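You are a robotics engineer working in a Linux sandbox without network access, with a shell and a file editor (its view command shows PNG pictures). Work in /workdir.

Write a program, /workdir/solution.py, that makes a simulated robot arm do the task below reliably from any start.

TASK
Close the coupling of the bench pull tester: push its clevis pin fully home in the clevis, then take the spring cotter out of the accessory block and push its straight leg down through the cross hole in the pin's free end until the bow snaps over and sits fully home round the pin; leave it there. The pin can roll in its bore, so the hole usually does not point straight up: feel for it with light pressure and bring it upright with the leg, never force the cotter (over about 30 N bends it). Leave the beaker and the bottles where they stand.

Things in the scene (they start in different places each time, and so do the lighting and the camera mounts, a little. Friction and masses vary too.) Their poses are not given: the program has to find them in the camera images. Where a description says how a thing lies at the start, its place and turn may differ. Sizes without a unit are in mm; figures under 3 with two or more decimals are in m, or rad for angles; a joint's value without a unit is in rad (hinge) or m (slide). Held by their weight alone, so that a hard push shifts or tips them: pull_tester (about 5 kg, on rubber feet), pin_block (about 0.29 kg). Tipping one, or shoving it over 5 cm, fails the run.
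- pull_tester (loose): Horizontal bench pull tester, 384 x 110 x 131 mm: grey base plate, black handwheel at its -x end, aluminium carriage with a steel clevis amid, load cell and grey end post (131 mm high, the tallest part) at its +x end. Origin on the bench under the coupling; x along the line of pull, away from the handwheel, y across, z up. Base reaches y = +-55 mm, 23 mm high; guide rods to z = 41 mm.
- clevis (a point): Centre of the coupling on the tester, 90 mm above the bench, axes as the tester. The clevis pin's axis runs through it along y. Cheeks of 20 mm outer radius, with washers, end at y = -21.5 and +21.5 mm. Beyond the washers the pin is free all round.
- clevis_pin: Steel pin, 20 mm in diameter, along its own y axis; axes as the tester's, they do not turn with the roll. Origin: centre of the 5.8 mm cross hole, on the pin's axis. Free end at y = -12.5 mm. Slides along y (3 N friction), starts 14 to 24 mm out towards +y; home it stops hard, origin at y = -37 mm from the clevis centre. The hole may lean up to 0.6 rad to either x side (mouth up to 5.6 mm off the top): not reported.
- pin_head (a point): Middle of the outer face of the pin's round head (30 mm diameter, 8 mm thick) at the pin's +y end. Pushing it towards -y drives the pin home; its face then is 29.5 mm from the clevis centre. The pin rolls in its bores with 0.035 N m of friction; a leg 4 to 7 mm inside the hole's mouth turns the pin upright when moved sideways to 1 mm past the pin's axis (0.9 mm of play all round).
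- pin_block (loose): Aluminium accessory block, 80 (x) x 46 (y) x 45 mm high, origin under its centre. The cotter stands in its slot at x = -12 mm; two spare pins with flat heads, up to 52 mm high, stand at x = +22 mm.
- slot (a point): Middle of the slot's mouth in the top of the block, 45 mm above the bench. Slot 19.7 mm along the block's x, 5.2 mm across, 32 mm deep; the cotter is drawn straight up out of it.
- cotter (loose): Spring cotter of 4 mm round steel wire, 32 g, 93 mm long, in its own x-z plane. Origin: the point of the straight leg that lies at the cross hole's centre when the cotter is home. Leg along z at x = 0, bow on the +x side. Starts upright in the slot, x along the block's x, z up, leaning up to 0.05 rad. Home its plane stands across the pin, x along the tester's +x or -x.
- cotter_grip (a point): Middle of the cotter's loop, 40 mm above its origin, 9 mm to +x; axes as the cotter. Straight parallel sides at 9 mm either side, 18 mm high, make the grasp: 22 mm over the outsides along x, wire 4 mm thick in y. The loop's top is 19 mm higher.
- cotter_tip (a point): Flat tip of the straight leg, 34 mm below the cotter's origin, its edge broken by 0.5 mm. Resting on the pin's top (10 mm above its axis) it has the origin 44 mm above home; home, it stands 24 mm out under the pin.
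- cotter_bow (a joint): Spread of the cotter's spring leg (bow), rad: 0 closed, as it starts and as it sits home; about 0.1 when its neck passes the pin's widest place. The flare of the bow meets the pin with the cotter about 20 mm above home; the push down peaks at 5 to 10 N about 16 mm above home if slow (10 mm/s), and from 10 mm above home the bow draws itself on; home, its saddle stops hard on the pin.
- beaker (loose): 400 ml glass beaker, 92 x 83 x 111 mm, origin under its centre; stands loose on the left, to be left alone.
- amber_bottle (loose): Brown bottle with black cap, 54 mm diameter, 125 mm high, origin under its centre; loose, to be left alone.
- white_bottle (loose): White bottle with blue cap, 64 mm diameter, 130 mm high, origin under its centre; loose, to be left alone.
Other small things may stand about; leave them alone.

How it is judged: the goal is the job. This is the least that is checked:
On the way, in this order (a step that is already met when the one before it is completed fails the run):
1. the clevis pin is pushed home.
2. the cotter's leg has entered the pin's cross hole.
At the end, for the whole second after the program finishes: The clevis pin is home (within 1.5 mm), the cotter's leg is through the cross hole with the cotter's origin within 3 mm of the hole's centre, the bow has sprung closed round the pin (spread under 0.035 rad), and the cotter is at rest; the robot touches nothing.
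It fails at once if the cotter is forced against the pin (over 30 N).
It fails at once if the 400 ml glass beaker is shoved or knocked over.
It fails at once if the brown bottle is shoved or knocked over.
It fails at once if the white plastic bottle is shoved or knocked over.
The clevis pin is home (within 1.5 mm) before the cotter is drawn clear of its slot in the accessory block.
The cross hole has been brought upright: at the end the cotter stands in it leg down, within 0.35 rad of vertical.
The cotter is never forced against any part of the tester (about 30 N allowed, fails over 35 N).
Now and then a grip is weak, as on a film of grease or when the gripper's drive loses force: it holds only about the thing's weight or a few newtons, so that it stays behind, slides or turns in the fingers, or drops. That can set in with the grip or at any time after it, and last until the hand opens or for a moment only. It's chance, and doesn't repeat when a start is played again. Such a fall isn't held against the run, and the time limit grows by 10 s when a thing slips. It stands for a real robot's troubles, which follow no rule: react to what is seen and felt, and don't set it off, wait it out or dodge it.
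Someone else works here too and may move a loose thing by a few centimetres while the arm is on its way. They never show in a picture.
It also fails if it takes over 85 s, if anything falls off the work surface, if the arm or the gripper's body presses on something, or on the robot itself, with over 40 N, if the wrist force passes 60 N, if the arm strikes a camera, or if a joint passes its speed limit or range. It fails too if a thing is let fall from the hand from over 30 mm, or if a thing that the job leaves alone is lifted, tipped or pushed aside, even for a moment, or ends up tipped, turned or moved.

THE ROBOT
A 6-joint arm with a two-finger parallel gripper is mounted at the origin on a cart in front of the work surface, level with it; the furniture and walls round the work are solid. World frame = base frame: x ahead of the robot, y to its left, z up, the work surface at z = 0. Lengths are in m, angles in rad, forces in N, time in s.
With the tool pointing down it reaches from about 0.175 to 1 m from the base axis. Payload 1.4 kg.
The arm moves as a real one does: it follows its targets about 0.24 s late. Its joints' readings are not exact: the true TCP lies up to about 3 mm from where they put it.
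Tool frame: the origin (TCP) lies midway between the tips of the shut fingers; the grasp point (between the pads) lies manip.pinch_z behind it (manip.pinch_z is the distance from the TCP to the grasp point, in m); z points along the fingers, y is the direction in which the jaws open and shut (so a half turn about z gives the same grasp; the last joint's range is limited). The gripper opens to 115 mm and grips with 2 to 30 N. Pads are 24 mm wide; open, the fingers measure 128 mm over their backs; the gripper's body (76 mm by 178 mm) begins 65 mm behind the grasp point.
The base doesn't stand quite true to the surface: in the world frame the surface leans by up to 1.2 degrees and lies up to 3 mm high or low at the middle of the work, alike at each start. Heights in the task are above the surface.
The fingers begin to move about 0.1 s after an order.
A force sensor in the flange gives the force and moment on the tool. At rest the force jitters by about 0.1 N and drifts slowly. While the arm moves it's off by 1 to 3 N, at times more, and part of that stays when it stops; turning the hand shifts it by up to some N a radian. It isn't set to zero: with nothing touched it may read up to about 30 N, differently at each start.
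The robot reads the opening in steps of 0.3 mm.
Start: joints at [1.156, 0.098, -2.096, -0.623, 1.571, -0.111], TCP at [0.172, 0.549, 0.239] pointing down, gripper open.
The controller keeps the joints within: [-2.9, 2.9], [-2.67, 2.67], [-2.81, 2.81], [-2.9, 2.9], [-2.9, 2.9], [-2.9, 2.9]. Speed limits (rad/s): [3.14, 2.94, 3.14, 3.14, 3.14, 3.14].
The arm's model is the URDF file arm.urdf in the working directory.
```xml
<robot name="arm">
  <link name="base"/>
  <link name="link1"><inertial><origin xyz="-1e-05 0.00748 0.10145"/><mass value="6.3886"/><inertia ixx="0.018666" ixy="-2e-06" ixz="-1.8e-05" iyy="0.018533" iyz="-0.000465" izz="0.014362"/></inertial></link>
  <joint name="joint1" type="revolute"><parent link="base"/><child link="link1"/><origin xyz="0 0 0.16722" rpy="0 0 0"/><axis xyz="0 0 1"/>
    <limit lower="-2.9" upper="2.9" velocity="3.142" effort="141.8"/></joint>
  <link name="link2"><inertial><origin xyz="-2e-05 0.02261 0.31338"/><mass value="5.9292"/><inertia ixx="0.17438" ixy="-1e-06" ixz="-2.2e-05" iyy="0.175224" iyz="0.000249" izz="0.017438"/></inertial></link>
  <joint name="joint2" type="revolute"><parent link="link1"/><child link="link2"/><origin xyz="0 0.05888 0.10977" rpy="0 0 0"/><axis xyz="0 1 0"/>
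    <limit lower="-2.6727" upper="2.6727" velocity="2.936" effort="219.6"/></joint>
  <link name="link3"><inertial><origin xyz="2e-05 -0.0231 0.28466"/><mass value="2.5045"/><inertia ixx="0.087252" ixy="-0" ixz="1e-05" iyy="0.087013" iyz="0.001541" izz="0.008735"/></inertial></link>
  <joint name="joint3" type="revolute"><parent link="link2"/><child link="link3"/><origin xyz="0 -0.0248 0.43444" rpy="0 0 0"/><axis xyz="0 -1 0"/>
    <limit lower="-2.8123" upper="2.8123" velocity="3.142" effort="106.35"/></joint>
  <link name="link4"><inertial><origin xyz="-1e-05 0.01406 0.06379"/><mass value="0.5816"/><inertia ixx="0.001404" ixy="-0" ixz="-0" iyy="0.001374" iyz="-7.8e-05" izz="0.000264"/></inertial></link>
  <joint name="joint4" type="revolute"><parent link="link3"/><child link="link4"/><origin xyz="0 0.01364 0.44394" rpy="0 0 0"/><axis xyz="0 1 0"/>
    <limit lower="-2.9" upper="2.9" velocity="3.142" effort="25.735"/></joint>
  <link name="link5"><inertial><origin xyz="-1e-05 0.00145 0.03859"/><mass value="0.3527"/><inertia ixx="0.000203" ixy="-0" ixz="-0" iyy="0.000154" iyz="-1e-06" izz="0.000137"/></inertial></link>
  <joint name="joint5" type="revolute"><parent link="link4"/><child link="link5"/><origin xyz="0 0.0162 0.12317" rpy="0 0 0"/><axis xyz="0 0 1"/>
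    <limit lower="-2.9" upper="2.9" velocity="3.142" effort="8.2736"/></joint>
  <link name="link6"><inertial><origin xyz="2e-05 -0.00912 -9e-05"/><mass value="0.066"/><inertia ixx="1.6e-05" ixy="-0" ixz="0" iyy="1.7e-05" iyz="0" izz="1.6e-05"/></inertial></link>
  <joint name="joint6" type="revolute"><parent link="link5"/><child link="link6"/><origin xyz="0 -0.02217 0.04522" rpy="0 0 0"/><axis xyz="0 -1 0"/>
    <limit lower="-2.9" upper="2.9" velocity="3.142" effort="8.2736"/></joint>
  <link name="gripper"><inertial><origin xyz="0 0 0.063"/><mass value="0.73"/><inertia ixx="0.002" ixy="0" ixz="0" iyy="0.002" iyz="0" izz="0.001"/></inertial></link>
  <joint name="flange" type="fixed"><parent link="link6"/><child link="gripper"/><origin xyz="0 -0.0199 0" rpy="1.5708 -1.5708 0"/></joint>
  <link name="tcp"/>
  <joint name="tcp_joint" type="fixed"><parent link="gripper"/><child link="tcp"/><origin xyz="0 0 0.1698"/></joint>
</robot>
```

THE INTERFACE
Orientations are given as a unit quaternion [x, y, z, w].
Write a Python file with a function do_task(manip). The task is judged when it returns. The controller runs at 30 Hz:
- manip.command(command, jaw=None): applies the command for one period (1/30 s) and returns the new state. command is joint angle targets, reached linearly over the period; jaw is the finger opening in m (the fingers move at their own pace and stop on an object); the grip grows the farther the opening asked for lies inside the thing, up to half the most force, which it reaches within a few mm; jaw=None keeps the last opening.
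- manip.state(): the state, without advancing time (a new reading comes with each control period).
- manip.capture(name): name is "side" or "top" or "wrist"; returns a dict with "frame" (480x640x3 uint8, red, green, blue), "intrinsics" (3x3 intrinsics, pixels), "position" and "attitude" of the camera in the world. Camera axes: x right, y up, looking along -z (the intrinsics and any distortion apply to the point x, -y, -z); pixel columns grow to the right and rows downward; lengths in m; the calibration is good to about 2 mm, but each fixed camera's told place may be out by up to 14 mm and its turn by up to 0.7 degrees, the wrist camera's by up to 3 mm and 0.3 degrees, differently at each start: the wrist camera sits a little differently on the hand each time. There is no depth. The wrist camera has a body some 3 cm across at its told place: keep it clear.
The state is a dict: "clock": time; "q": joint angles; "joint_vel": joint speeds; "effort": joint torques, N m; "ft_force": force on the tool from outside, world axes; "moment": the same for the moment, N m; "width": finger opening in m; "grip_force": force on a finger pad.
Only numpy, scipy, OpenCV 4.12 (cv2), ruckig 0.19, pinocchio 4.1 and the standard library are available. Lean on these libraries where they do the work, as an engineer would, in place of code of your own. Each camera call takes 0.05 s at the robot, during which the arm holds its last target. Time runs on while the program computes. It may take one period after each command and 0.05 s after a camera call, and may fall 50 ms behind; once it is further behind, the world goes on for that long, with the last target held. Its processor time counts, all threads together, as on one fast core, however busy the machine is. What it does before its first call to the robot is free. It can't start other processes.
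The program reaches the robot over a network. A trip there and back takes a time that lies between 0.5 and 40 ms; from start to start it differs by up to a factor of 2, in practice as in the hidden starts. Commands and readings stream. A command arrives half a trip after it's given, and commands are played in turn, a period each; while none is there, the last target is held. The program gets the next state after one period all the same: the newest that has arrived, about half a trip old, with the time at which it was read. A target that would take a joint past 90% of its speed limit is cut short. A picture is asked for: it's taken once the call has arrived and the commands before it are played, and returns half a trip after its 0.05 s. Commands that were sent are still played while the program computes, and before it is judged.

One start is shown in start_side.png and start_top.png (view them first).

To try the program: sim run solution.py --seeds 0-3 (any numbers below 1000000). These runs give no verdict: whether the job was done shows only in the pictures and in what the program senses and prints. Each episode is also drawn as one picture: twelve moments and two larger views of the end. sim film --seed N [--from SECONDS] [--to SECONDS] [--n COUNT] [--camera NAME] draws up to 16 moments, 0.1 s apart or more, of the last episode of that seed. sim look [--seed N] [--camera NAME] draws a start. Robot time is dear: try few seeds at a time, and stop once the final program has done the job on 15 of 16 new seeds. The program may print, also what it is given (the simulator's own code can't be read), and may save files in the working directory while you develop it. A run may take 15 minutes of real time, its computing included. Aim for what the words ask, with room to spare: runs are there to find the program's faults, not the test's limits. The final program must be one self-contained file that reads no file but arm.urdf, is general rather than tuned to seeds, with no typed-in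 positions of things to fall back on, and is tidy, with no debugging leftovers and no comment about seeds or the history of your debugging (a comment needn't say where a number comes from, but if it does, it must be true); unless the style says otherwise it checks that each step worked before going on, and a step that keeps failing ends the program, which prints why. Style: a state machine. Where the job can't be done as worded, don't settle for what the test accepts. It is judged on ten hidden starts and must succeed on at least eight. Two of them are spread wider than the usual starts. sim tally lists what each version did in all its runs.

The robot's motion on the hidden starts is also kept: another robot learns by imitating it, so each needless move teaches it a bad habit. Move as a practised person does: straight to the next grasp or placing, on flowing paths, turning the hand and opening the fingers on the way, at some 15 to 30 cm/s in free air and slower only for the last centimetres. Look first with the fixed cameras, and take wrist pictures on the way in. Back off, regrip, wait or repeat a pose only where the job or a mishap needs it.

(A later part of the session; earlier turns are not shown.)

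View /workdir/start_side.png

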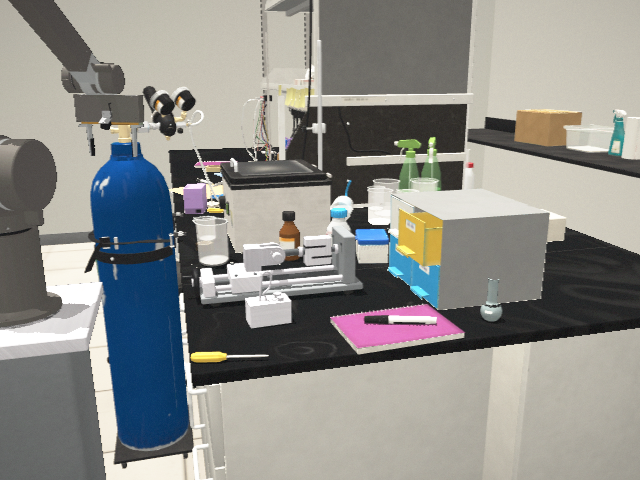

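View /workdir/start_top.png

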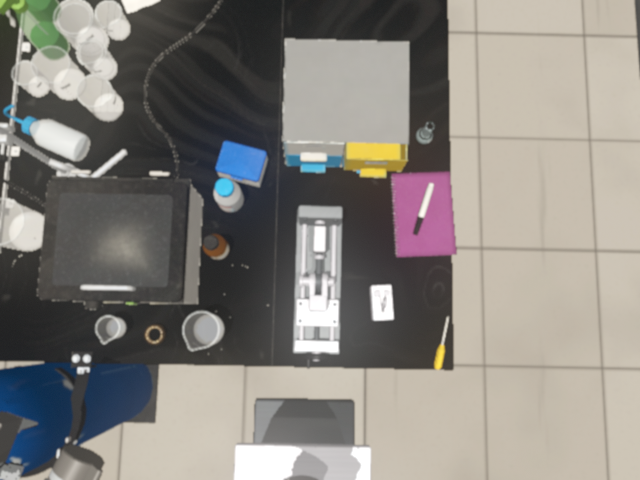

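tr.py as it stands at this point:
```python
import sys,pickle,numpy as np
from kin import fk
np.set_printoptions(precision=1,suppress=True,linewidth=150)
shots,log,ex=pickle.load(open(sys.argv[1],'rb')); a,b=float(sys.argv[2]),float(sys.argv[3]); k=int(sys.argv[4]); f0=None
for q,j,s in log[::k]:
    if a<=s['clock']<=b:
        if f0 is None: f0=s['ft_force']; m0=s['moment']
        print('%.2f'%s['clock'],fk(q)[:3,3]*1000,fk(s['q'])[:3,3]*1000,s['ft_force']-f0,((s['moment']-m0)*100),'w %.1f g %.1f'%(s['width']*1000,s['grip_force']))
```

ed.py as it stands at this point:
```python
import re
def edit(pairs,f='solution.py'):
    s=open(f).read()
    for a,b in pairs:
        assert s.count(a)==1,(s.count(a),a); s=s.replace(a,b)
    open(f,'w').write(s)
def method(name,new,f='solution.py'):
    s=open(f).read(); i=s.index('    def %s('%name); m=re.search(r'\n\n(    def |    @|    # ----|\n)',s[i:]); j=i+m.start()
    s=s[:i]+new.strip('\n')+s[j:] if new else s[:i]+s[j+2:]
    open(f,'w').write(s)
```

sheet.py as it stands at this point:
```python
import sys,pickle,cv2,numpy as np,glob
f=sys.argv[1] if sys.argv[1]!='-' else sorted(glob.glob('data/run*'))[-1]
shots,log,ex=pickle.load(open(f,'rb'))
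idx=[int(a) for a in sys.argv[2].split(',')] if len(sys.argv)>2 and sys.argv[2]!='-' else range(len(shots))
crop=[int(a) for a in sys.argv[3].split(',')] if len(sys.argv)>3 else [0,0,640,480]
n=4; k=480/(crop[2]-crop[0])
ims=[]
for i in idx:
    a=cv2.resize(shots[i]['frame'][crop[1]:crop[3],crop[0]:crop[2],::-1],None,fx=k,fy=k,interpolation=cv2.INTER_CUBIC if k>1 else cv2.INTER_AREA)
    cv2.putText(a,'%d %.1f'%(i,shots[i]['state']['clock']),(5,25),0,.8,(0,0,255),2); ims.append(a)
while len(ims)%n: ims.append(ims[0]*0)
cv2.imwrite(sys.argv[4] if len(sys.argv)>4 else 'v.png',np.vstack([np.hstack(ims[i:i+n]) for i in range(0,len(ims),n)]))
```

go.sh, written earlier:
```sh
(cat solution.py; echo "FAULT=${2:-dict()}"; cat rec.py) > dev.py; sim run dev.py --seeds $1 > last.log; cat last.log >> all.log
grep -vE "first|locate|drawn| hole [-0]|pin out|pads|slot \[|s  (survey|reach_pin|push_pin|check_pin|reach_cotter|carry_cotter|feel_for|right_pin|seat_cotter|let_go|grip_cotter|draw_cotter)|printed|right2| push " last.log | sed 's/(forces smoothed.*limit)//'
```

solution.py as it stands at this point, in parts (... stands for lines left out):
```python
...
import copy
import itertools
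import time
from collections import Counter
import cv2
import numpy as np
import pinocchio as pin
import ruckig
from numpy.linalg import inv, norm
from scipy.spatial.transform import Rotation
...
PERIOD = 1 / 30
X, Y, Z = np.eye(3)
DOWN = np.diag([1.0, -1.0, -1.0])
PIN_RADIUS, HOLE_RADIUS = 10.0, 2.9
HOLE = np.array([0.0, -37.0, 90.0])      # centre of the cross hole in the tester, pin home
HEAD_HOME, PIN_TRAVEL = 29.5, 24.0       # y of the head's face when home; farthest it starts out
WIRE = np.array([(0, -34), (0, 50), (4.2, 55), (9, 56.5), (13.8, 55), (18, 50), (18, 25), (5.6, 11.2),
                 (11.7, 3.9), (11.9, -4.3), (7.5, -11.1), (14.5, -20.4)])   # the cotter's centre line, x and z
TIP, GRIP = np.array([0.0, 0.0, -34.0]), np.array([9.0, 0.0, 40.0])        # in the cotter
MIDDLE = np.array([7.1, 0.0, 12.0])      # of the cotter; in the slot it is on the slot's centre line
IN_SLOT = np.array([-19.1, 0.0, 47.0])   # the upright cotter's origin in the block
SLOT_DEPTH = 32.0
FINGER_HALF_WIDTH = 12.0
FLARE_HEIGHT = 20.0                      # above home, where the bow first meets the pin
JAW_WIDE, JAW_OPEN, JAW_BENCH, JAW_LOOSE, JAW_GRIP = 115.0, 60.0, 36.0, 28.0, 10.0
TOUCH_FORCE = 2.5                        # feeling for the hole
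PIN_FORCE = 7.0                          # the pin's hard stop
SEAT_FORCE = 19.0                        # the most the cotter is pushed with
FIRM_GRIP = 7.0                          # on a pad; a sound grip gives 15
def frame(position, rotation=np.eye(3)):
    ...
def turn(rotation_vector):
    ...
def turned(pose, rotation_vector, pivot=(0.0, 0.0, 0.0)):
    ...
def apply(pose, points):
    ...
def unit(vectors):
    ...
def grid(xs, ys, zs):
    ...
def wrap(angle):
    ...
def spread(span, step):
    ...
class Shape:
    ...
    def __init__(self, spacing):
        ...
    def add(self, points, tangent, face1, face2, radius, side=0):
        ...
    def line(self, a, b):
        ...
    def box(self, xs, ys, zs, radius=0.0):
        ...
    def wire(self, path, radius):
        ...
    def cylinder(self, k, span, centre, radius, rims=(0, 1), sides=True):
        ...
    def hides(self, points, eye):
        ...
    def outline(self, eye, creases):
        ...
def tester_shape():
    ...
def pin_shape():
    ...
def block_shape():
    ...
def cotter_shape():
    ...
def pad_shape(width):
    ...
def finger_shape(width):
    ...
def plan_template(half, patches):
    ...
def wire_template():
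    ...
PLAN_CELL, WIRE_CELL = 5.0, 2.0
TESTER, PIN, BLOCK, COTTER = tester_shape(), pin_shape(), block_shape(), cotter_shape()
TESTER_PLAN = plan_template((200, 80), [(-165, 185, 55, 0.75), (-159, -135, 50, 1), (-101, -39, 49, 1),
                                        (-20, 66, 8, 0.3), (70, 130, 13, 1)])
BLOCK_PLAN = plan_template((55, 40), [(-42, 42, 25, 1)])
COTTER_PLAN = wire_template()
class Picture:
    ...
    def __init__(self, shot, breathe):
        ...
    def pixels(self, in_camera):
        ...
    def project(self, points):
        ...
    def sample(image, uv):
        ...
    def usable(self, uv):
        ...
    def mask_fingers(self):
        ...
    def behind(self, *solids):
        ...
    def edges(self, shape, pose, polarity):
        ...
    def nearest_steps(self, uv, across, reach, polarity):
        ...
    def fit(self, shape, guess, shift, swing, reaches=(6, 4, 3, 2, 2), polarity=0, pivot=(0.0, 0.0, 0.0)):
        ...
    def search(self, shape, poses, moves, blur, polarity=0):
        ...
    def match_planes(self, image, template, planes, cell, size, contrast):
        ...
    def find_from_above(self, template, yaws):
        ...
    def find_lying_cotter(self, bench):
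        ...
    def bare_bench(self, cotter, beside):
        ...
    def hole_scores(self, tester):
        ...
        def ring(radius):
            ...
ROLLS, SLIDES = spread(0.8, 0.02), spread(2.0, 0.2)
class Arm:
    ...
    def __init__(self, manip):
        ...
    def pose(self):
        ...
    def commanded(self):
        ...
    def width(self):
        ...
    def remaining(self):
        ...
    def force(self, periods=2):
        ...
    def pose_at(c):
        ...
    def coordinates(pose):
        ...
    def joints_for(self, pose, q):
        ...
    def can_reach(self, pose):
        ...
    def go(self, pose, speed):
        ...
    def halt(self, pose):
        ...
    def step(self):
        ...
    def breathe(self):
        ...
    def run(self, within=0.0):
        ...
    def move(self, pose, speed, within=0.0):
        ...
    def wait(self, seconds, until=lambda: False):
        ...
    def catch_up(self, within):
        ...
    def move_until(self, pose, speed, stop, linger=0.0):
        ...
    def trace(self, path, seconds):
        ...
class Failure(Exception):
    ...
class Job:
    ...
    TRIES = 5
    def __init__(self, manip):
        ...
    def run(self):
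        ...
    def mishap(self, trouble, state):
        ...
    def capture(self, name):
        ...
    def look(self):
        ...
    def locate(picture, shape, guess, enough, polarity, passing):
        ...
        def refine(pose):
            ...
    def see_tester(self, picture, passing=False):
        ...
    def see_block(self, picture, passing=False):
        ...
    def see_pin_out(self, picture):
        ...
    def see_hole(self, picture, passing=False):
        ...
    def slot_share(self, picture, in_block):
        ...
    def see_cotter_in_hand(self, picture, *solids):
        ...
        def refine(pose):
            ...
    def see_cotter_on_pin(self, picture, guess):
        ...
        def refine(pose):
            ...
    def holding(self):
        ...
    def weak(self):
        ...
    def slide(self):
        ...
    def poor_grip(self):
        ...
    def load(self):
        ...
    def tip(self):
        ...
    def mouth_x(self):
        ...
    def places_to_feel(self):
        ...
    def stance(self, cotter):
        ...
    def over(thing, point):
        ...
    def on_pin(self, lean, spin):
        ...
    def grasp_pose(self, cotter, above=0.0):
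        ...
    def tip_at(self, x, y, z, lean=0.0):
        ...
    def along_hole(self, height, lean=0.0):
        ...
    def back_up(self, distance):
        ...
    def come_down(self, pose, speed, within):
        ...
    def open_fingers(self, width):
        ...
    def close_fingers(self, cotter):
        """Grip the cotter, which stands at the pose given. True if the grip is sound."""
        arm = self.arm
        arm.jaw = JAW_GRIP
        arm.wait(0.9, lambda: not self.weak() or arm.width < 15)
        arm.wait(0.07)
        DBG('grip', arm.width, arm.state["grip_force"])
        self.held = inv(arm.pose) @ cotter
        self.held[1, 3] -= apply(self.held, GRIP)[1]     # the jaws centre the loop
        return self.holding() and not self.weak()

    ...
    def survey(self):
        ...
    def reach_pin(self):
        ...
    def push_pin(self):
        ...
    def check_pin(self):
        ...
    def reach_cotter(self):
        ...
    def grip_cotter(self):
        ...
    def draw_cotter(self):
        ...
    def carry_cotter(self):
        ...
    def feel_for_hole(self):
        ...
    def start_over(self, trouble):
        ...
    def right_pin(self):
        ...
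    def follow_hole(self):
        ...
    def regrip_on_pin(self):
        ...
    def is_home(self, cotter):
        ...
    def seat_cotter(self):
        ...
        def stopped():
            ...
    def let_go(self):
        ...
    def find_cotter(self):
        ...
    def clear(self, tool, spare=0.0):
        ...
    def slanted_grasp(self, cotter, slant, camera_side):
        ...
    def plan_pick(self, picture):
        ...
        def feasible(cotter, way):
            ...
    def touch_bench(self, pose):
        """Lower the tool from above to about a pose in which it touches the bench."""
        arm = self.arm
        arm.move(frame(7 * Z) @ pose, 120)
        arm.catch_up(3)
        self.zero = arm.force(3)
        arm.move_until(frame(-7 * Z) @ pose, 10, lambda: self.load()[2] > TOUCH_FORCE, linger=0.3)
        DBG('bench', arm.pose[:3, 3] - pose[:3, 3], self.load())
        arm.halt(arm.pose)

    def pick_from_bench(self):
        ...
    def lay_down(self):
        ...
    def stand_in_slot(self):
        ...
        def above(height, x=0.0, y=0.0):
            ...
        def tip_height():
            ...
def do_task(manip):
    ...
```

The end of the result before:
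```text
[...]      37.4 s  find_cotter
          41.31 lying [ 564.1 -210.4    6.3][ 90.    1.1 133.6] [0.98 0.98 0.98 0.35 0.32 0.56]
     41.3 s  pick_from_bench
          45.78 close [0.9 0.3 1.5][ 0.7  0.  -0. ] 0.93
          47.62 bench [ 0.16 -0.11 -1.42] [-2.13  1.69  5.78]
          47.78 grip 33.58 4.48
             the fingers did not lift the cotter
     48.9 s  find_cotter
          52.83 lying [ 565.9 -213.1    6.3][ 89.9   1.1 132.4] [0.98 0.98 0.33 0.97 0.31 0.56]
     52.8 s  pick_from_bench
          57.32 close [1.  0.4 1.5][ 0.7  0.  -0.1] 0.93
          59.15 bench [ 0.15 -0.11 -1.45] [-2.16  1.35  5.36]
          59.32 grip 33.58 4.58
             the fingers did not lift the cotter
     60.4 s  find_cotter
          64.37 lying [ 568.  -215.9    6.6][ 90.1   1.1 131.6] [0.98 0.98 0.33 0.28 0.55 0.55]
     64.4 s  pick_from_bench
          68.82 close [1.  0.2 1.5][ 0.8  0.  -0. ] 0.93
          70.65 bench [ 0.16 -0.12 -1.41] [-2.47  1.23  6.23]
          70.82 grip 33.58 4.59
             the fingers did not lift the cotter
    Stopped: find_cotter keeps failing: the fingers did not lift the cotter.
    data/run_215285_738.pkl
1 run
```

```bash
cd /workdir; python tr.py data/run_215285_738.pkl 35.6 36.9 1; python tr.py data/run_215285_738.pkl 19.9 21 2; sim film --seed 6 --from 35.8 --to 37.0 --n 8 --camera wrist
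```

```text
35.62 [ 574.7 -180.9   11. ] [ 574.7 -180.9   13.5] [0. 0. 0.] [0. 0. 0.] w 35.9 g 0.0
35.66 [ 574.7 -180.9   10.7] [ 574.7 -180.9   13.2] [-0.5  0.2  0.1] [0.9 0.7 0.7] w 35.9 g 0.0
35.69 [ 574.7 -180.9   10.3] [ 574.7 -180.9   12.9] [-0.   0.  -0.2] [0.6 1.  0.1] w 35.9 g 0.0
35.73 [ 574.7 -180.9   10. ] [ 574.7 -180.9   12.5] [-0.1  0.1  0.4] [0.3 1.8 0.9] w 35.9 g 0.0
35.76 [ 574.7 -180.9    9.7] [ 574.7 -180.9   12.2] [-0.1  0.2  0.2] [ 1.9 -0.4 -0.7] w 35.9 g 0.0
35.79 [ 574.7 -180.9    9.3] [ 574.7 -180.9   11.9] [-0.2  0.4  0.1] [0.9 1.1 0.1] w 35.9 g 0.0
35.83 [ 574.7 -180.9    9. ] [ 574.7 -180.9   11.5] [-0.1  0.2  0.1] [1.3 1.3 0.6] w 35.9 g 0.0
35.86 [ 574.7 -180.9    8.7] [ 574.7 -180.9   11.2] [-0.2  0.2  0.3] [1.  1.  0.3] w 35.9 g 0.0
35.89 [ 574.7 -180.9    8.3] [ 574.7 -180.9   10.9] [-0.3  0.5  0.1] [2.1 1.6 0.1] w 35.9 g 0.0
35.92 [ 574.7 -180.9    8. ] [ 574.7 -180.9   10.5] [0.  0.2 0.3] [ 1.5  1.3 -0.2] w 35.9 g 0.0
35.96 [ 574.7 -180.9    7.7] [ 574.7 -180.9   10.2] [-0.1  0.8  0.2] [2.5 1.6 0. ] w 35.9 g 0.0
35.99 [ 574.7 -180.9    7.3] [ 574.7 -180.9    9.9] [-0.5  0.5  0. ] [2.2 0.9 0.6] w 35.9 g 0.0
36.02 [ 574.7 -180.9    7. ] [ 574.7 -180.9    9.5] [-0.5  0.4  0.3] [2.4 1.8 0.4] w 35.9 g 0.0
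36.06 [ 574.7 -180.9    6.7] [ 574.7 -180.9    9.2] [-0.8  0.7  0.3] [ 1.9  1.4 -0.2] w 35.9 g 0.0
36.09 [ 574.7 -180.9    6.3] [ 574.7 -180.8    8.9] [-1.1  0.4  0.4] [ 3.8  1.3 -0.7] w 35.9 g 0.0
36.12 [ 574.7 -180.9    6. ] [ 574.8 -180.9    8.6] [-1.2  1.6  3.4] [-1.2 34.2 -8.8] w 35.9 g 1.5
36.16 [ 574.7 -180.9    5.7] [ 574.9 -181.     8.4] [-3.2  2.5  7.1] [ -1.6  92.5 -30.6] w 35.9 g 3.5
36.19 [ 574.9 -181.     8.4] [ 574.9 -181.     8.3] [-5.2  3.9 11. ] [ -3.6 148.3 -49.5] w 35.9 g 5.3
36.23 [ 574.9 -181.     8.4] [ 575.  -181.     8.2] [-7.   4.9 14. ] [ -6.8 194.3 -66.2] w 35.9 g 6.8
36.26 [ 574.9 -181.     8.4] [ 575.  -181.     8.2] [-8.6  5.1 16.1] [-10.1 234.2 -78.3] w 35.9 g 8.1
36.29 [ 574.9 -181.     8.4] [ 575.  -181.     8.2] [-8.8  4.9 16.3] [-12.9 241.5 -81.5] w 35.9 g 8.2
36.33 [ 574.9 -181.     8.4] [ 575.3 -181.2    8.4] [-2.5  0.6 10. ] [-47.  101.4 -17. ] w 33.6 g 4.9
36.36 [ 574.9 -181.     8.5] [ 575.6 -181.2    8.4] [-2.3  1.7  7.3] [-23.8  79.5 -16.8] w 29.6 g 3.7
36.39 [ 574.9 -181.     8.7] [ 575.7 -181.2    8.5] [-1.6  1.3  5.8] [-16.9  60.4 -13.3] w 25.0 g 2.9
36.42 [ 574.9 -181.     9.3] [ 575.8 -181.2    8.5] [-1.7  1.5  7.3] [-23.7  69.4 -16.5] w 20.4 g 16.1
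36.46 [ 574.8 -181.    10.4] [ 575.9 -181.2    8.6] [-2.   1.4  8.1] [-28.1  79.4 -17.7] w 20.1 g 15.2
36.49 [ 574.8 -181.    12.3] [ 575.9 -181.2    8.6] [-2.3  1.   8.1] [-27.5  78.9 -17.8] w 20.1 g 15.1
36.52 [ 574.8 -181.    14.9] [ 575.9 -181.2    8.6] [-2.3  1.2  7. ] [-25.6  72.2 -16.5] w 20.1 g 15.1
36.56 [ 574.8 -181.    18.3] [ 575.8 -181.2    8.7] [-0.9  0.5  4.3] [-17.9  37.8  -6. ] w 20.1 g 15.1
36.59 [ 574.8 -180.9   22.4] [ 575.7 -181.1    8.7] [-0.1  0.3  1.4] [-6.8 11.  -1.1] w 19.8 g 15.3
36.62 [ 574.8 -180.9   27. ] [ 575.4 -180.9    9. ] [ 0.   0.5 -0. ] [ 1.4 -1.7  0.6] w 19.8 g 15.0
36.66 [ 574.8 -180.9   31.9] [ 575.1 -180.8    9.6] [ 0.4 -0.2 -0.5] [ 1.7 -4.2 -1.2] w 19.8 g 15.0
36.69 [ 574.8 -180.9   36.9] [ 574.7 -180.7   10.7] [ 0.  -0.1 -0.5] [ 2.6 -3.  -0.6] w 19.8 g 15.0
36.73 [ 574.8 -180.9   41.9] [ 574.5 -180.6   12.5] [-0.2  0.3 -0.6] [ 4.8 -4.3 -2.4] w 19.8 g 15.0
36.76 [ 574.8 -180.9   46.9] [ 574.3 -180.5   14.9] [-1.   0.5 -0.4] [ 3.6  0.1 -1.4] w 18.1 g 0.0
36.79 [ 574.8 -180.9   51.9] [ 574.2 -180.5   18.1] [-1.   0.2 -0.2] [2.4 1.6 1. ] w 14.1 g 0.0
36.83 [ 574.8 -180.9   56.9] [ 574.3 -180.5   21.9] [-0.8  0.4 -1.4] [0.6 0.  0.3] w 12.1 g 0.0
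36.86 [ 574.8 -180.9   61.9] [ 574.5 -180.6   26.2] [-0.1  0.  -1. ] [ 0.6 -0.9 -0.3] w 10.9 g 0.0
36.89 [ 574.8 -180.9   66.9] [ 574.8 -180.7   30.9] [-0.6  0.6 -0.8] [0.1 1.  0.4] w 10.6 g 0.0
19.90 [593.  -74.6   7.6] [593.1 -74.6  10.1] [0. 0. 0.] [0. 0. 0.] w 35.9 g 0.0
19.97 [593.  -74.6   6.9] [593.1 -74.6   9.4] [0.2 0.1 0.2] [-0.5  0.9  0.5] w 35.9 g 0.0
20.03 [593.  -74.6   6.2] [593.1 -74.6   8.8] [0.2 0.2 0.5] [0.2 1.8 0.8] w 35.9 g 0.0
20.10 [593.  -74.6   5.6] [593.  -74.6   8.1] [ 0.2  0.2 -0.1] [-1.4  1.9  0.8] w 35.9 g 0.0
20.17 [593.  -74.6   4.9] [593.  -74.6   7.4] [0.2 0.3 0.1] [-0.4  1.2 -0.1] w 35.9 g 0.0
20.23 [593.  -74.6   4.2] [593.2 -74.6   7. ] [-2.2  0.3  4. ] [14.5 20.2  9. ] w 35.9 g 1.9
20.30 [593.2 -74.6   7. ] [593.3 -74.6   6.7] [-7.2 -0.1 10.3] [45.2 79.7 33.9] w 35.9 g 5.2
20.37 [593.2 -74.6   7. ] [593.4 -74.7   6.6] [-9.8  0.5 13.4] [ 62.5 104.4  43.5] w 35.9 g 6.9
20.43 [593.2 -74.6   7. ] [593.9 -74.9   6.9] [-0.5  0.1  5.3] [ 17.2 -22.8  -0.9] w 29.6 g 2.7
20.50 [593.2 -74.6   7. ] [594.2 -75.    7. ] [-1.   0.1  6.1] [ 26.5 -16.4   4.6] w 20.4 g 16.1
20.57 [593.2 -74.6   7. ] [594.2 -75.    7.1] [-0.5 -0.   4.7] [ 20.2 -15.7   3.9] w 20.1 g 15.0
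20.63 [593.2 -74.6   7.2] [594.2 -75.    7.1] [ 0.2 -0.3  4.1] [ 12.2 -30.   -2.2] w 19.8 g 15.1
20.70 [593.2 -74.6   8.9] [594.1 -75.    7.1] [ 0.4 -0.2  3.3] [  9.6 -34.3  -4.3] w 19.8 g 15.1
20.77 [593.2 -74.6  13.5] [594.  -75.    7.1] [1.2 0.  2.4] [  9.8 -33.2  -4.2] w 19.8 g 15.2
20.83 [593.2 -74.6  21. ] [593.6 -75.    7.2] [ 0.5 -0.1  0.9] [  0.4 -14.   -0.9] w 19.8 g 15.1
20.90 [593.2 -74.6  30.4] [592.6 -74.7   7.8] [-0.3 -0.  -1.1] [-5.6  4.7  1.3] w 19.8 g 15.0
20.97 [593.2 -74.6  40.4] [591.9 -74.4  10.6] [-0.9  0.8 -1.1] [-6.8  3.9  1.9] w 19.8 g 15.0
picture: /workdir/pics/part_0_6.png
```

View /workdir/pics/part_0_6.png

```bash
cd /workdir; sim film --seed 6 --from 20.2 --to 22.4 --n 8 --camera wrist; ls -t pics | head -2
```

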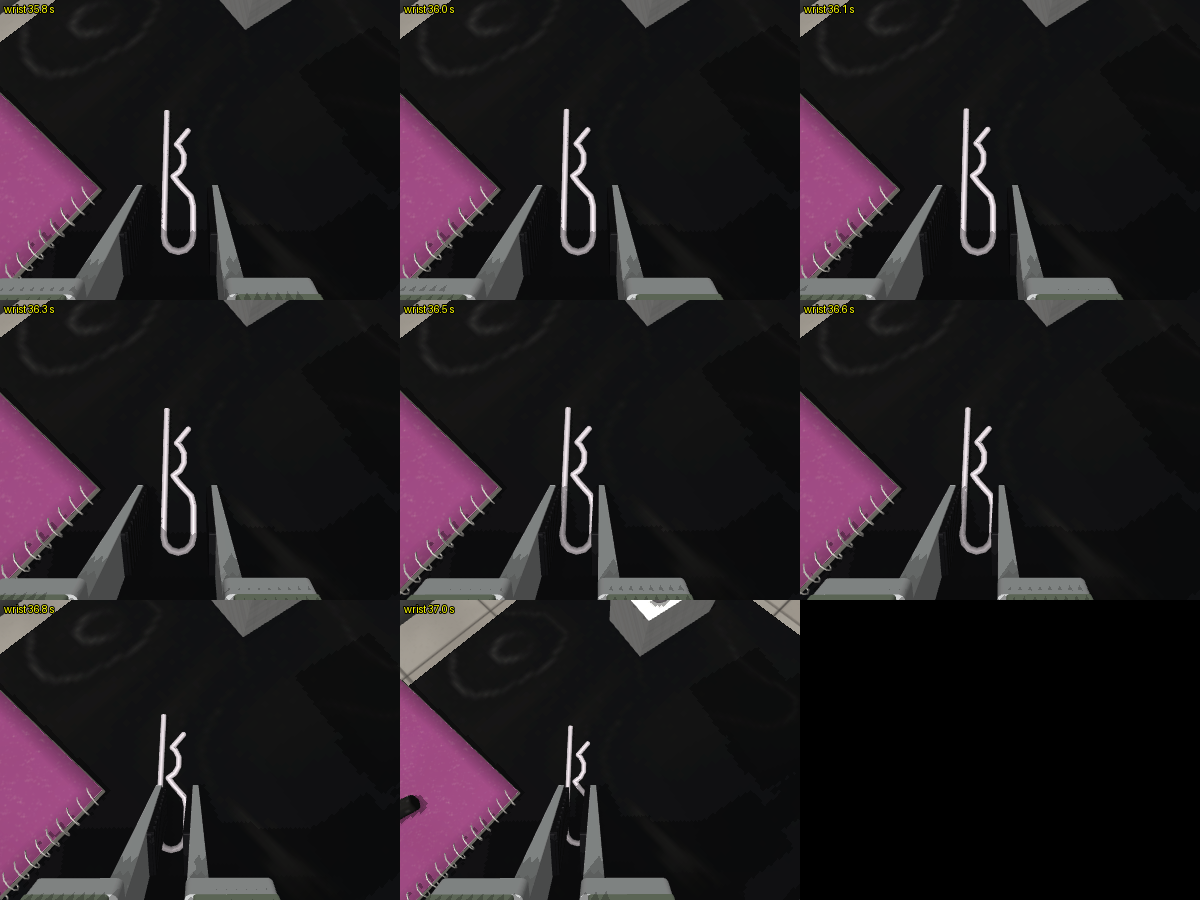

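```text
picture: /workdir/pics/part_1_6.png
part_1_6.png
part_0_6.png
```

View /workdir/pics/part_1_6.png

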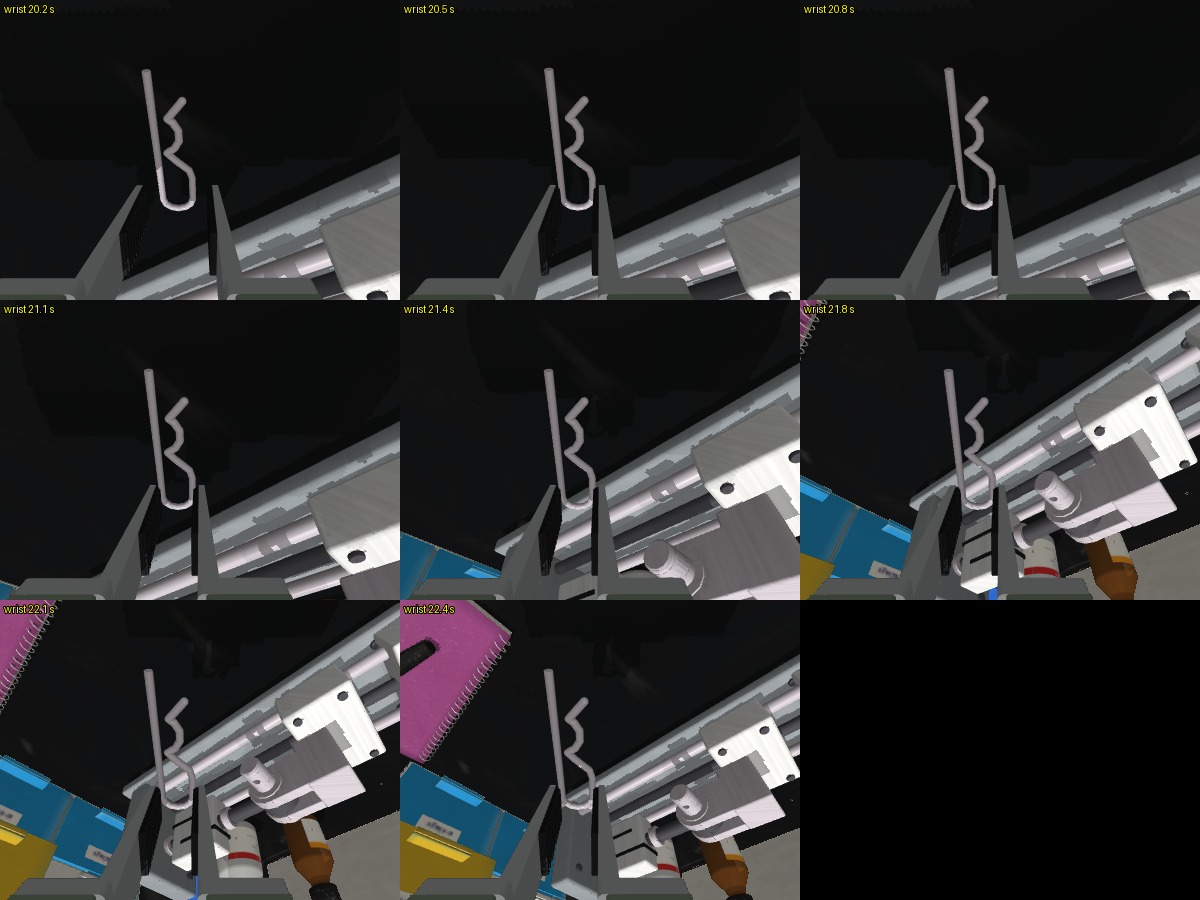

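```bash
cd /workdir; python - <<'E'
from ed import *
edit([("lambda: not self.weak() or arm.width < 15)","lambda: (self.holding() and not self.weak()) or arm.width < 15)"),
("""        arm.move(frame(7 * Z) @ pose, 120)
        arm.catch_up(3)""","""        arm.move(frame(3 * Z) @ pose, 120)
        arm.catch_up(1.5)"""),("frame(-7 * Z) @ pose, 10,","frame(-7 * Z) @ pose, 5,")])
E
cat >> rec.py <<'E'
if 'picks' in FAULT:
    def plan_pick(self,picture):
        global JAW_GRIP
        arm=self.arm; arm.jaw=36.
        for slant,jaw,dz,press in FAULT['picks']:
            JAW_GRIP=jaw
            grasp=self.slanted_grasp(self.loose,slant,1); print('reach',arm.can_reach(grasp),self.clear(grasp))
            arm.move(frame(30*Z)@grasp,200); arm.catch_up(2)
            seen,share=self.look().behind().fit(COTTER,self.loose,(3,1.5,3),(.02,.05,.02),(14,10,7,4,3,2),polarity=1,pivot=MIDDLE)
            self.loose=seen; grasp=self.slanted_grasp(seen@frame(dz*Z),slant,1); self.touch_bench(grasp); arm.halt(frame(-press*Z)@arm.commanded)
            low=arm.commanded
            self.close_fingers(seen); arm.move(frame(12*Z)@low,40); arm.wait(.5)
            self.held=inv(grasp)@seen; h=self.held.copy(); ok=self.see_cotter_in_hand(self.look())
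            DBG('TRY',slant,jaw,dz,press,share,arm.width,arm.state['grip_force'],inv(h)@self.held)
            arm.move(frame(1*Z)@low,40); self.open_fingers(36.)
        raise Failure('done')
    Job.plan_pick=plan_pick
E
sh go.sh 6 "dict(drop=('carry_cotter',0.45,0.45,0.026),picks=[(.5,10,0,0),(.5,19,0,0),(.4,10,0,0),(.3,10,0,0),(.5,10,-8,0),(.5,10,0,1),(.4,19,-8,0),(.7,19,-8,0),(.5,20.5,-8,0),(.2,10,0,0)])"
```

```text
seed 6: ran (75.9 s, 0.05 s of it while the program computed)
  peaks : {'wrist_N': 10.08, 'joint_speed': 0.43}
          9.82 grip 21.24 15.0
          10.44 held [ 0.4 -9.6 29.8][-180.    -0.8   90.6] 0.87 [  0.42 -10.12  63.76]
    INJECT 11.075
             the cotter fell
     11.8 s  find_cotter
          13.68 lying [ 493.6 -180.9    4.9][-89.4  -0.5 -68.3] [0.97 0.97 0.97 0.33 0.35 0.57]
    reach True True
          19.63 bench [ 0.1  -0.08 -1.12] [-0.22  0.38  2.62]
          19.97 grip 19.52 15.09
          21.04 held [18.3  8.3 21.8][121.4  -2.5 -90.1] 0.86 [47.28  8.98 39.55]
          21.04 TRY 0.5 10.0 0.0 0.0 0.94 10.04 0.0 [0. 0. 0.][ 0.  0. -0.]
    reach True True
          24.59 bench [ 0.1  -0.09 -1.25] [-0.36  0.37  3.02]
          25.56 grip 18.94 1.38
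          27.27 held [20.7  8.8 17.5][119.4  -0.  -90.2] 0.12 [50.34  8.67 34.17]
          27.27 TRY 0.5 19.0 0.0 0.0 0.06 18.94 0.0 [0. 0. 0.][0. 0. 0.]
    reach True True
          30.72 bench [ 0.13 -0.04 -1.11] [-1.37  0.25  2.6 ]
          31.12 grip 10.62 1.1
          32.67 held [22.   9.1 14.1][112.7   0.1 -90.5] 0.2 [53.38  8.82 27.19]
          32.67 TRY 0.4 10.0 0.0 0.0 0.06 10.04 0.0 [ 0. -0. -0.][-0.  0.  0.]
    reach True True
          36.15 bench [ 0.17 -0.05 -1.07] [-1.46  0.91  3.68]
          36.55 grip 10.62 1.01
          38.20 held [24.6  8.9 10.2][107.3   0.2 -90.7] 0.19 [57.1   8.5  20.29]
          38.20 TRY 0.3 10.0 0.0 0.0 0.05 10.04 0.0 [ 0. -0. -0.][0. 0. 0.]
    reach True True
          41.85 bench [-0.01  0.02 -1.19] [-0.22  0.67  2.6 ]
          42.25 grip 10.62 1.98
          43.83 held [12.   9.  20.6][125.   -0.1 -89.8] 0.21 [39.79  9.09 40.09]
          43.83 TRY 0.5 10.0 -8.0 0.0 0.07 10.04 0.0 [ 0.  0. -0.][-0.  0.  0.]
    reach True True
          47.34 bench [ 0.12 -0.06 -1.26] [-0.48 -0.4   2.62]
          47.74 grip 10.62 2.85
          49.36 held [20.9  8.6 13.2][119.8   0.5 -89.7] 0.24 [50.37  8.59 30.09]
          49.36 TRY 0.5 10.0 0.0 1.0 0.07 10.04 0.0 [-0. -0.  0.][-0.  0.  0.]
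    reach True True
          52.87 bench [-0.06 -0.   -1.5 ] [-1.07  0.8   3.53]
          53.83 grip 18.94 1.45
          55.48 held [12.3  9.5 38. ][133.2  -0.3 -89.3] 0.17 [37.08  9.89 61.32]
          55.48 TRY 0.4 19.0 -8.0 0.0 0.06 18.94 0.0 [0. 0. 0.][ 0.  0. -0.]
    reach True True
          59.30 bench [ 0.01 -0.03 -1.79] [-0.38  0.79  2.99]
          60.27 grip 18.94 2.23
          61.92 held [ 6.3  9.7 33.5][138.7  -0.7 -89.6] 0.18 [28.74 10.2  59.07]
          61.92 TRY 0.7 19.0 -8.0 0.0 0.07 18.94 0.0 [ 0. -0.  0.][0. 0. 0.]
    reach True True
          65.50 bench [-0.03 -0.01 -1.67] [-0.95  0.91  2.79]
          66.47 grip 20.66 1.75
          68.14 held [12.4  9.  39.4][136.2  -0.3 -89.9] 0.16 [35.96  9.16 63.94]
          68.14 TRY 0.5 20.5 -8.0 0.0 0.08 20.38 0.0 [ 0. -0. -0.][-0.  0. -0.]
    reach True True
          71.72 bench [ 0.23 -0.09 -0.87] [0.18 0.91 3.  ]
          72.12 grip 10.62 0.84
          73.78 held [11.6  8.9  0.2][106.    0.2 -90.1] 0.15 [44.33  8.75  9.56]
          73.78 TRY 0.2 10.0 0.0 0.0 0.07 10.04 0.0 [-0.  0.  0.][0. 0. 0.]
    Stopped: done.
    data/run_215443_738.pkl
1 run
```

```bash
cd /workdir; python sheet.py - 8,9,10,11,12,13,14,15; python tr.py data/run_215443_738.pkl 19.5 21 1
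```

View /workdir/v.png

```text
19.50 [ 522.3 -177.9    7. ] [ 522.3 -177.9    8.3] [0. 0. 0.] [0. 0. 0.] w 35.9 g 0.0
19.53 [ 522.3 -177.9    6.8] [ 522.3 -177.9    8.1] [-0.1 -0.4 -0. ] [ 0.8 -0.4  0.4] w 35.9 g 0.0
19.57 [ 522.3 -177.9    6.7] [ 522.3 -177.9    8. ] [ 0.  -0.3  0.9] [-2.4  4.  -0.4] w 35.9 g 0.3
19.60 [ 522.3 -177.9    6.5] [ 522.3 -177.9    7.8] [-0.2 -0.2  1.9] [-3.3 15.6 -3.7] w 35.9 g 0.7
19.63 [ 522.3 -177.9    6.3] [ 522.4 -178.     7.7] [-0.8  0.4  2.7] [-3.4 29.2 -8.5] w 35.9 g 1.3
19.67 [ 522.4 -178.     7.7] [ 522.4 -178.     7.6] [-1.3  0.4  4. ] [ -3.4  49.5 -13.6] w 35.9 g 2.0
19.70 [ 522.4 -178.     7.7] [ 522.4 -178.     7.5] [-2.1  1.   5.6] [ -3.3  72.6 -19.3] w 35.9 g 2.7
19.73 [ 522.4 -178.     7.7] [ 522.5 -178.     7.5] [-2.5  1.1  7. ] [ -0.9  94.3 -23.9] w 35.9 g 3.5
19.77 [ 522.4 -178.     7.7] [ 522.5 -178.     7.5] [-2.6  0.4  7.2] [ -9.  93. -21.] w 35.9 g 3.7
19.80 [ 522.4 -178.     7.7] [ 522.7 -178.5    7.7] [ 0.6 -3.   3. ] [-53.8  21.5  17. ] w 33.3 g 1.6
19.83 [ 522.4 -178.     7.7] [ 523.  -178.5    7.7] [ 0.4 -1.9  1.9] [-31.9   7.7  13. ] w 29.6 g 1.0
19.87 [ 522.4 -178.     7.7] [ 523.1 -178.4    7.8] [ 0.9 -1.1  1.6] [-25.1   4.5   9.5] w 25.0 g 0.8
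19.90 [ 522.4 -178.     7.7] [ 523.2 -178.4    7.8] [-0.8 -0.5  5.5] [-21.7  50.6  -0.1] w 20.1 g 15.4
19.93 [ 522.4 -178.     7.7] [ 523.2 -178.4    7.8] [-1.  -0.4  7.3] [-19.7  69.1  -3.6] w 19.5 g 15.1
19.97 [ 522.4 -178.     7.7] [ 523.2 -178.4    7.8] [-0.9 -0.2  7.4] [-21.1  69.6  -3.7] w 19.5 g 15.1
20.00 [ 522.4 -178.     7.8] [ 523.2 -178.4    7.8] [-0.8  0.   7.2] [-21.5  69.9  -3.3] w 19.5 g 15.1
20.03 [ 522.4 -178.     8. ] [ 523.2 -178.4    7.8] [-0.6 -0.3  7.5] [-20.9  70.4  -3.8] w 19.5 g 15.1
20.07 [ 522.4 -178.     8.6] [ 523.2 -178.4    7.8] [-1.   0.   7.1] [-21.2  69.4  -3.2] w 19.5 g 15.1
20.10 [ 522.4 -178.     9.6] [ 523.2 -178.4    7.8] [-0.7 -0.3  7.3] [-21.7  69.7  -3.4] w 19.5 g 15.1
20.13 [ 522.4 -178.    10.8] [ 523.2 -178.4    7.8] [-0.7 -0.1  7. ] [-22.8  65.3  -1.2] w 19.5 g 15.1
20.17 [ 522.4 -178.    12.2] [ 523.2 -178.4    7.8] [-0.2 -0.5  6.9] [-23.6  57.2  -0.8] w 19.5 g 15.1
20.20 [ 522.4 -178.    13.5] [ 523.2 -178.4    7.9] [ 0.7 -1.   4.7] [-23.8  24.1   6. ] w 19.5 g 15.0
20.23 [ 522.4 -178.    14.8] [ 523.  -178.3    8. ] [ 0.4 -0.8  2.6] [-14.4   9.3   5.1] w 19.5 g 15.0
20.27 [ 522.4 -178.    16.2] [ 522.7 -178.     8.1] [-0.1 -0.3  0.2] [-0.9 -0.5  1.1] w 19.5 g 15.0
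20.30 [ 522.4 -178.    17.5] [ 522.4 -177.8    8.4] [-0.2 -0.8 -0.4] [0.4 0.5 2. ] w 19.5 g 15.0
20.33 [ 522.4 -178.    18.6] [ 522.2 -177.8    9.1] [-0.2  0.7  0.1] [ 7.4 -0.9 -3.2] w 16.9 g 0.0
20.37 [ 522.4 -178.    19.3] [ 522.3 -177.8   10.1] [-0.7 -0.2 -0.6] [-2.2  4.7  1. ] w 13.5 g 0.1
20.40 [ 522.4 -178.    19.7] [ 522.3 -177.8   11.3] [-0.6 -0.1 -0.1] [-1.5  1.   2.2] w 11.8 g 0.0
20.43 [ 522.4 -178.    19.7] [ 522.3 -177.8   12.5] [-0.3  0.  -0.1] [ 0.1  0.5 -0.3] w 10.9 g 0.0
20.47 [ 522.4 -178.    19.7] [ 522.4 -177.8   13.8] [-0.1 -0.  -0. ] [-0.9  0.9  1.6] w 10.3 g 0.0
20.50 [ 522.4 -178.    19.7] [ 522.5 -177.9   15.1] [-0.8 -0.3  0.1] [-1.7  3.   2.2] w 10.3 g 0.0
20.53 [ 522.4 -178.    19.7] [ 522.6 -177.9   16.3] [-0.9 -0.6  0.1] [-2.3  2.2  1.8] w 10.0 g 0.0
20.57 [ 522.4 -178.    19.7] [ 522.7 -178.    17.4] [ 0.3 -1.   0.6] [-2.9  0.5  1.3] w 10.0 g 0.0
20.60 [ 522.4 -178.    19.7] [ 522.8 -178.    18.2] [-0.5 -1.1  0.2] [-2.4  1.   2. ] w 10.0 g 0.0
20.63 [ 522.4 -178.    19.7] [ 522.9 -178.    18.8] [-0.4 -0.8  0. ] [-2.9  0.5  1.1] w 10.0 g 0.0
20.67 [ 522.4 -178.    19.7] [ 522.9 -178.    19.1] [-0.3 -0.8 -0.2] [-1.9  0.7  1.3] w 10.0 g 0.0
20.70 [ 522.4 -178.    19.7] [ 522.8 -178.    19.3] [-0.5 -0.5 -0.4] [-2.3  0.4  0.4] w 10.0 g 0.0
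20.73 [ 522.4 -178.    19.7] [ 522.7 -177.9   19.4] [-0.2 -0.3 -0.3] [-2.6  1.1  0.4] w 10.0 g 0.0
20.77 [ 522.4 -178.    19.7] [ 522.6 -177.9   19.4] [ 0.  -0.6 -0.4] [-2.7  0.5 -0.1] w 10.0 g 0.0
20.80 [ 522.4 -178.    19.7] [ 522.5 -177.9   19.4] [-0.1 -0.6 -0.6] [-2.   0.8  0.8] w 10.0 g 0.0
20.83 [ 522.4 -178.    19.7] [ 522.4 -177.8   19.3] [-0.1 -0.5 -0.3] [-1.5  0.8  1.1] w 10.0 g 0.0
20.87 [ 522.4 -178.    19.7] [ 522.3 -177.8   19.3] [ 0.  -0.8 -0.3] [-1.8  0.7  0.5] w 10.0 g 0.0
20.90 [ 522.4 -178.    19.7] [ 522.3 -177.8   19.3] [-0.2 -0.6 -0.5] [-2.5  1.6  0.6] w 10.0 g 0.0
20.93 [ 522.4 -178.    19.7] [ 522.3 -177.8   19.3] [-0.1 -0.6 -0.5] [-2.6 -0.5  1.2] w 10.0 g 0.0
20.97 [ 522.4 -178.    19.7] [ 522.3 -177.8   19.3] [-0.5 -0.2 -0.4] [-2.4  0.1  0.4] w 10.0 g 0.0
```

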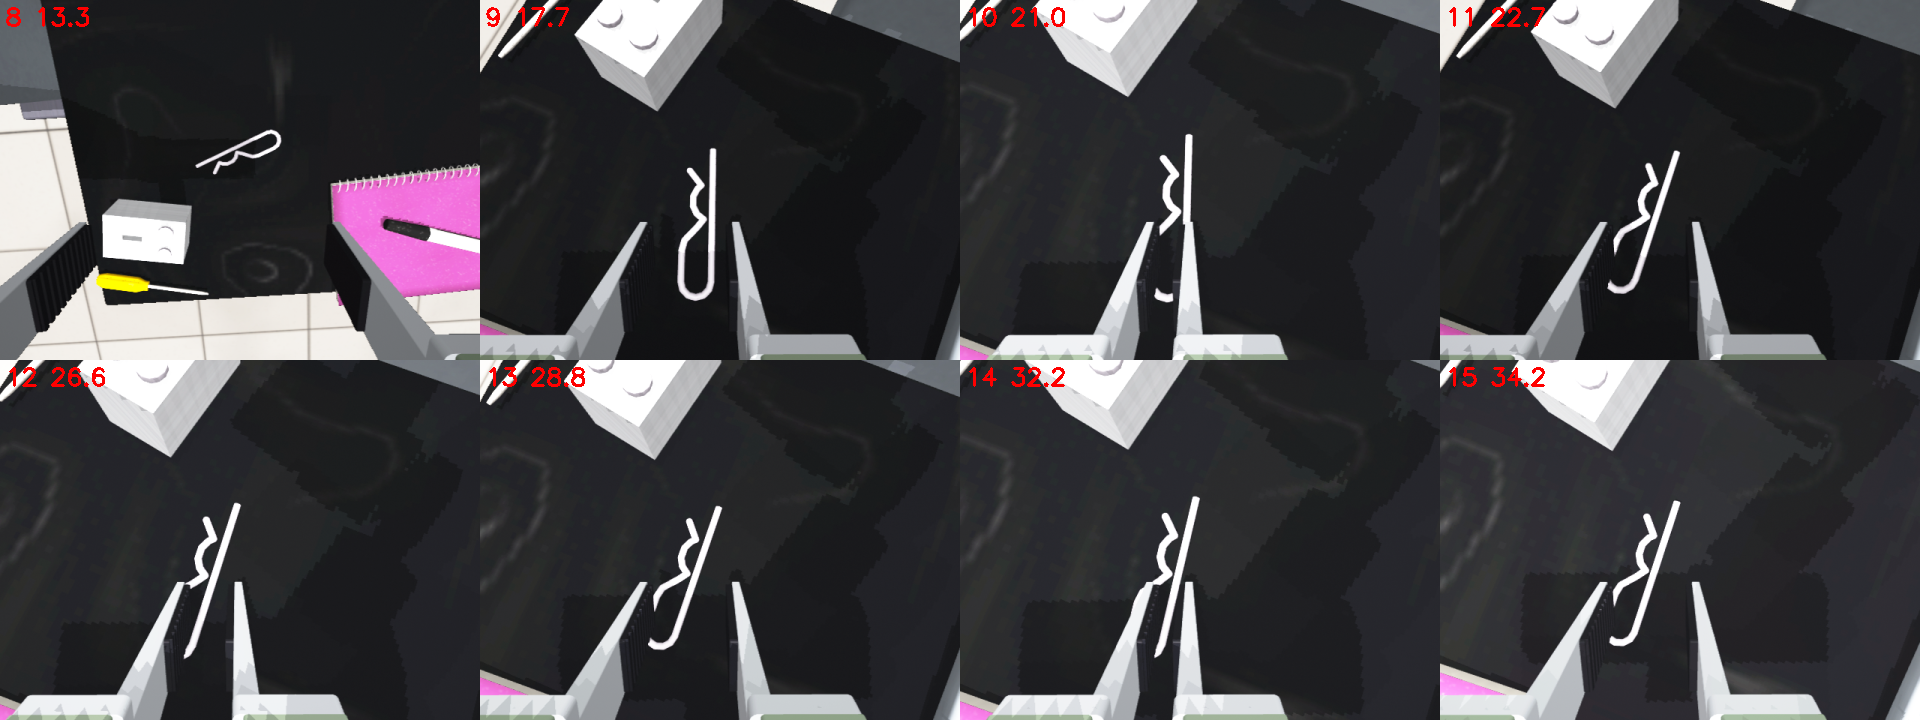

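```bash
cd /workdir; python - <<'E'
from ed import *
edit([("            arm.move(frame(1*Z)@low,40); self.open_fingers(36.)","            if arm.state['grip_force']>1: arm.move(frame(1*Z)@low,40); arm.catch_up(1.5)\n            arm.jaw=36.; arm.wait(.35)"),
("            self.loose=seen;","            if share<.6: seen=self.look().find_lying_cotter(self.tester@frame(apply(inv(self.tester),self.loose[:3,3])*[1,1,0]))\n            self.loose=seen;"),
("ok=self.see_cotter_in_hand(self.look())","ok=arm.state['grip_force']>1 and self.see_cotter_in_hand(self.look())")],'rec.py')
E
sh go.sh 6 "dict(drop=('carry_cotter',0.45,0.45,0.026),picks=[(0,10,0,0),(.2,10,0,0),(.3,10,0,0),(.4,10,0,0),(.4,19,0,0),(.5,19,0,0),(.5,10,-9,0),(.5,10,0,2),(.5,20.5,0,0),(.7,10,0,0)])" | grep -vE "bench|reach"
```

```text
seed 6: ran (65.31 s)
  peaks : {'wrist_N': 16.85, 'joint_speed': 0.42}
          9.82 grip 21.24 14.99
          10.44 held [ 0.4 -9.7 29.7][-180.    -0.9   90.8] 0.8 [  0.45 -10.19  63.7 ]
    INJECT 11.075
             the cotter fell
     11.8 s  find_cotter
          13.65 lying [ 495.7 -182.2    4.8][-89.3  -0.7 -67.9] [0.96 0.96 0.96 0.35 0.34 0.56]
          19.97 grip 21.24 15.0
          21.04 held [38.1  9.3 -5.2][ 88.9   0.3 -89.9] 0.87 [72.1   9.37 -5.89]
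          21.04 TRY 0.0 10.0 0.0 0.0 0.9 21.24 15.0 [-0.3 -3.2 -1.1][-1.1  0.1 -0.3]
          25.39 grip 20.38 15.05
          26.39 TRY 0.2 10.0 0.0 0.0 0.92 10.04 0.0 [ 0. -0. -0.][0. 0. 0.]
          29.98 grip 19.8 15.06
          30.98 TRY 0.3 10.0 0.0 0.0 0.92 10.04 0.0 [0. 0. 0.][0. 0. 0.]
          34.35 grip 19.8 15.06
          35.35 TRY 0.4 10.0 0.0 0.0 0.93 10.04 0.0 [ 0. -0. -0.][-0.  0.  0.]
          38.73 grip 19.8 15.08
          39.73 TRY 0.4 19.0 0.0 0.0 0.93 18.94 0.0 [ 0. -0.  0.][-0.  0.  0.]
          42.98 grip 19.8 15.09
          43.98 TRY 0.5 19.0 0.0 0.0 0.94 18.94 0.0 [0. 0. 0.][0. 0. 0.]
          47.20 grip 20.09 15.1
          48.28 held [12.8  9.1 13.3][122.6   1.4 -88.8] 0.92 [41.4   9.31 31.67]
          48.28 TRY 0.5 10.0 -9.0 0.0 0.93 19.8 15.0 [-0.1  1.8 -0.1][ 4.   0.4 -1.8]
          52.16 grip 20.38 15.57
          53.24 held [20.3  9.6 18.9][122.8   0.2 -88.5] 0.93 [48.86 10.34 37.29]
          53.24 TRY 0.5 10.0 0.0 2.0 0.93 20.09 14.99 [-0.6  3.1 -0.4][ 4.1  1.2 -0.9]
          57.76 grip 20.66 6.49
          58.76 TRY 0.5 20.5 0.0 0.0 0.93 20.38 0.0 [ 0. -0.  0.][0. 0. 0.]
          61.93 grip 20.09 15.17
          63.02 held [15.5  9.1 25.1][134.1   0.  -89.5] 0.91 [39.91  9.32 48.72]
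          63.02 TRY 0.7 10.0 0.0 0.0 0.94 19.8 15.0 [-0.1  3.5 -0.2][ 4.   0.4 -0.4]
    Stopped: done.
    data/run_215558_738.pkl
1 run
```

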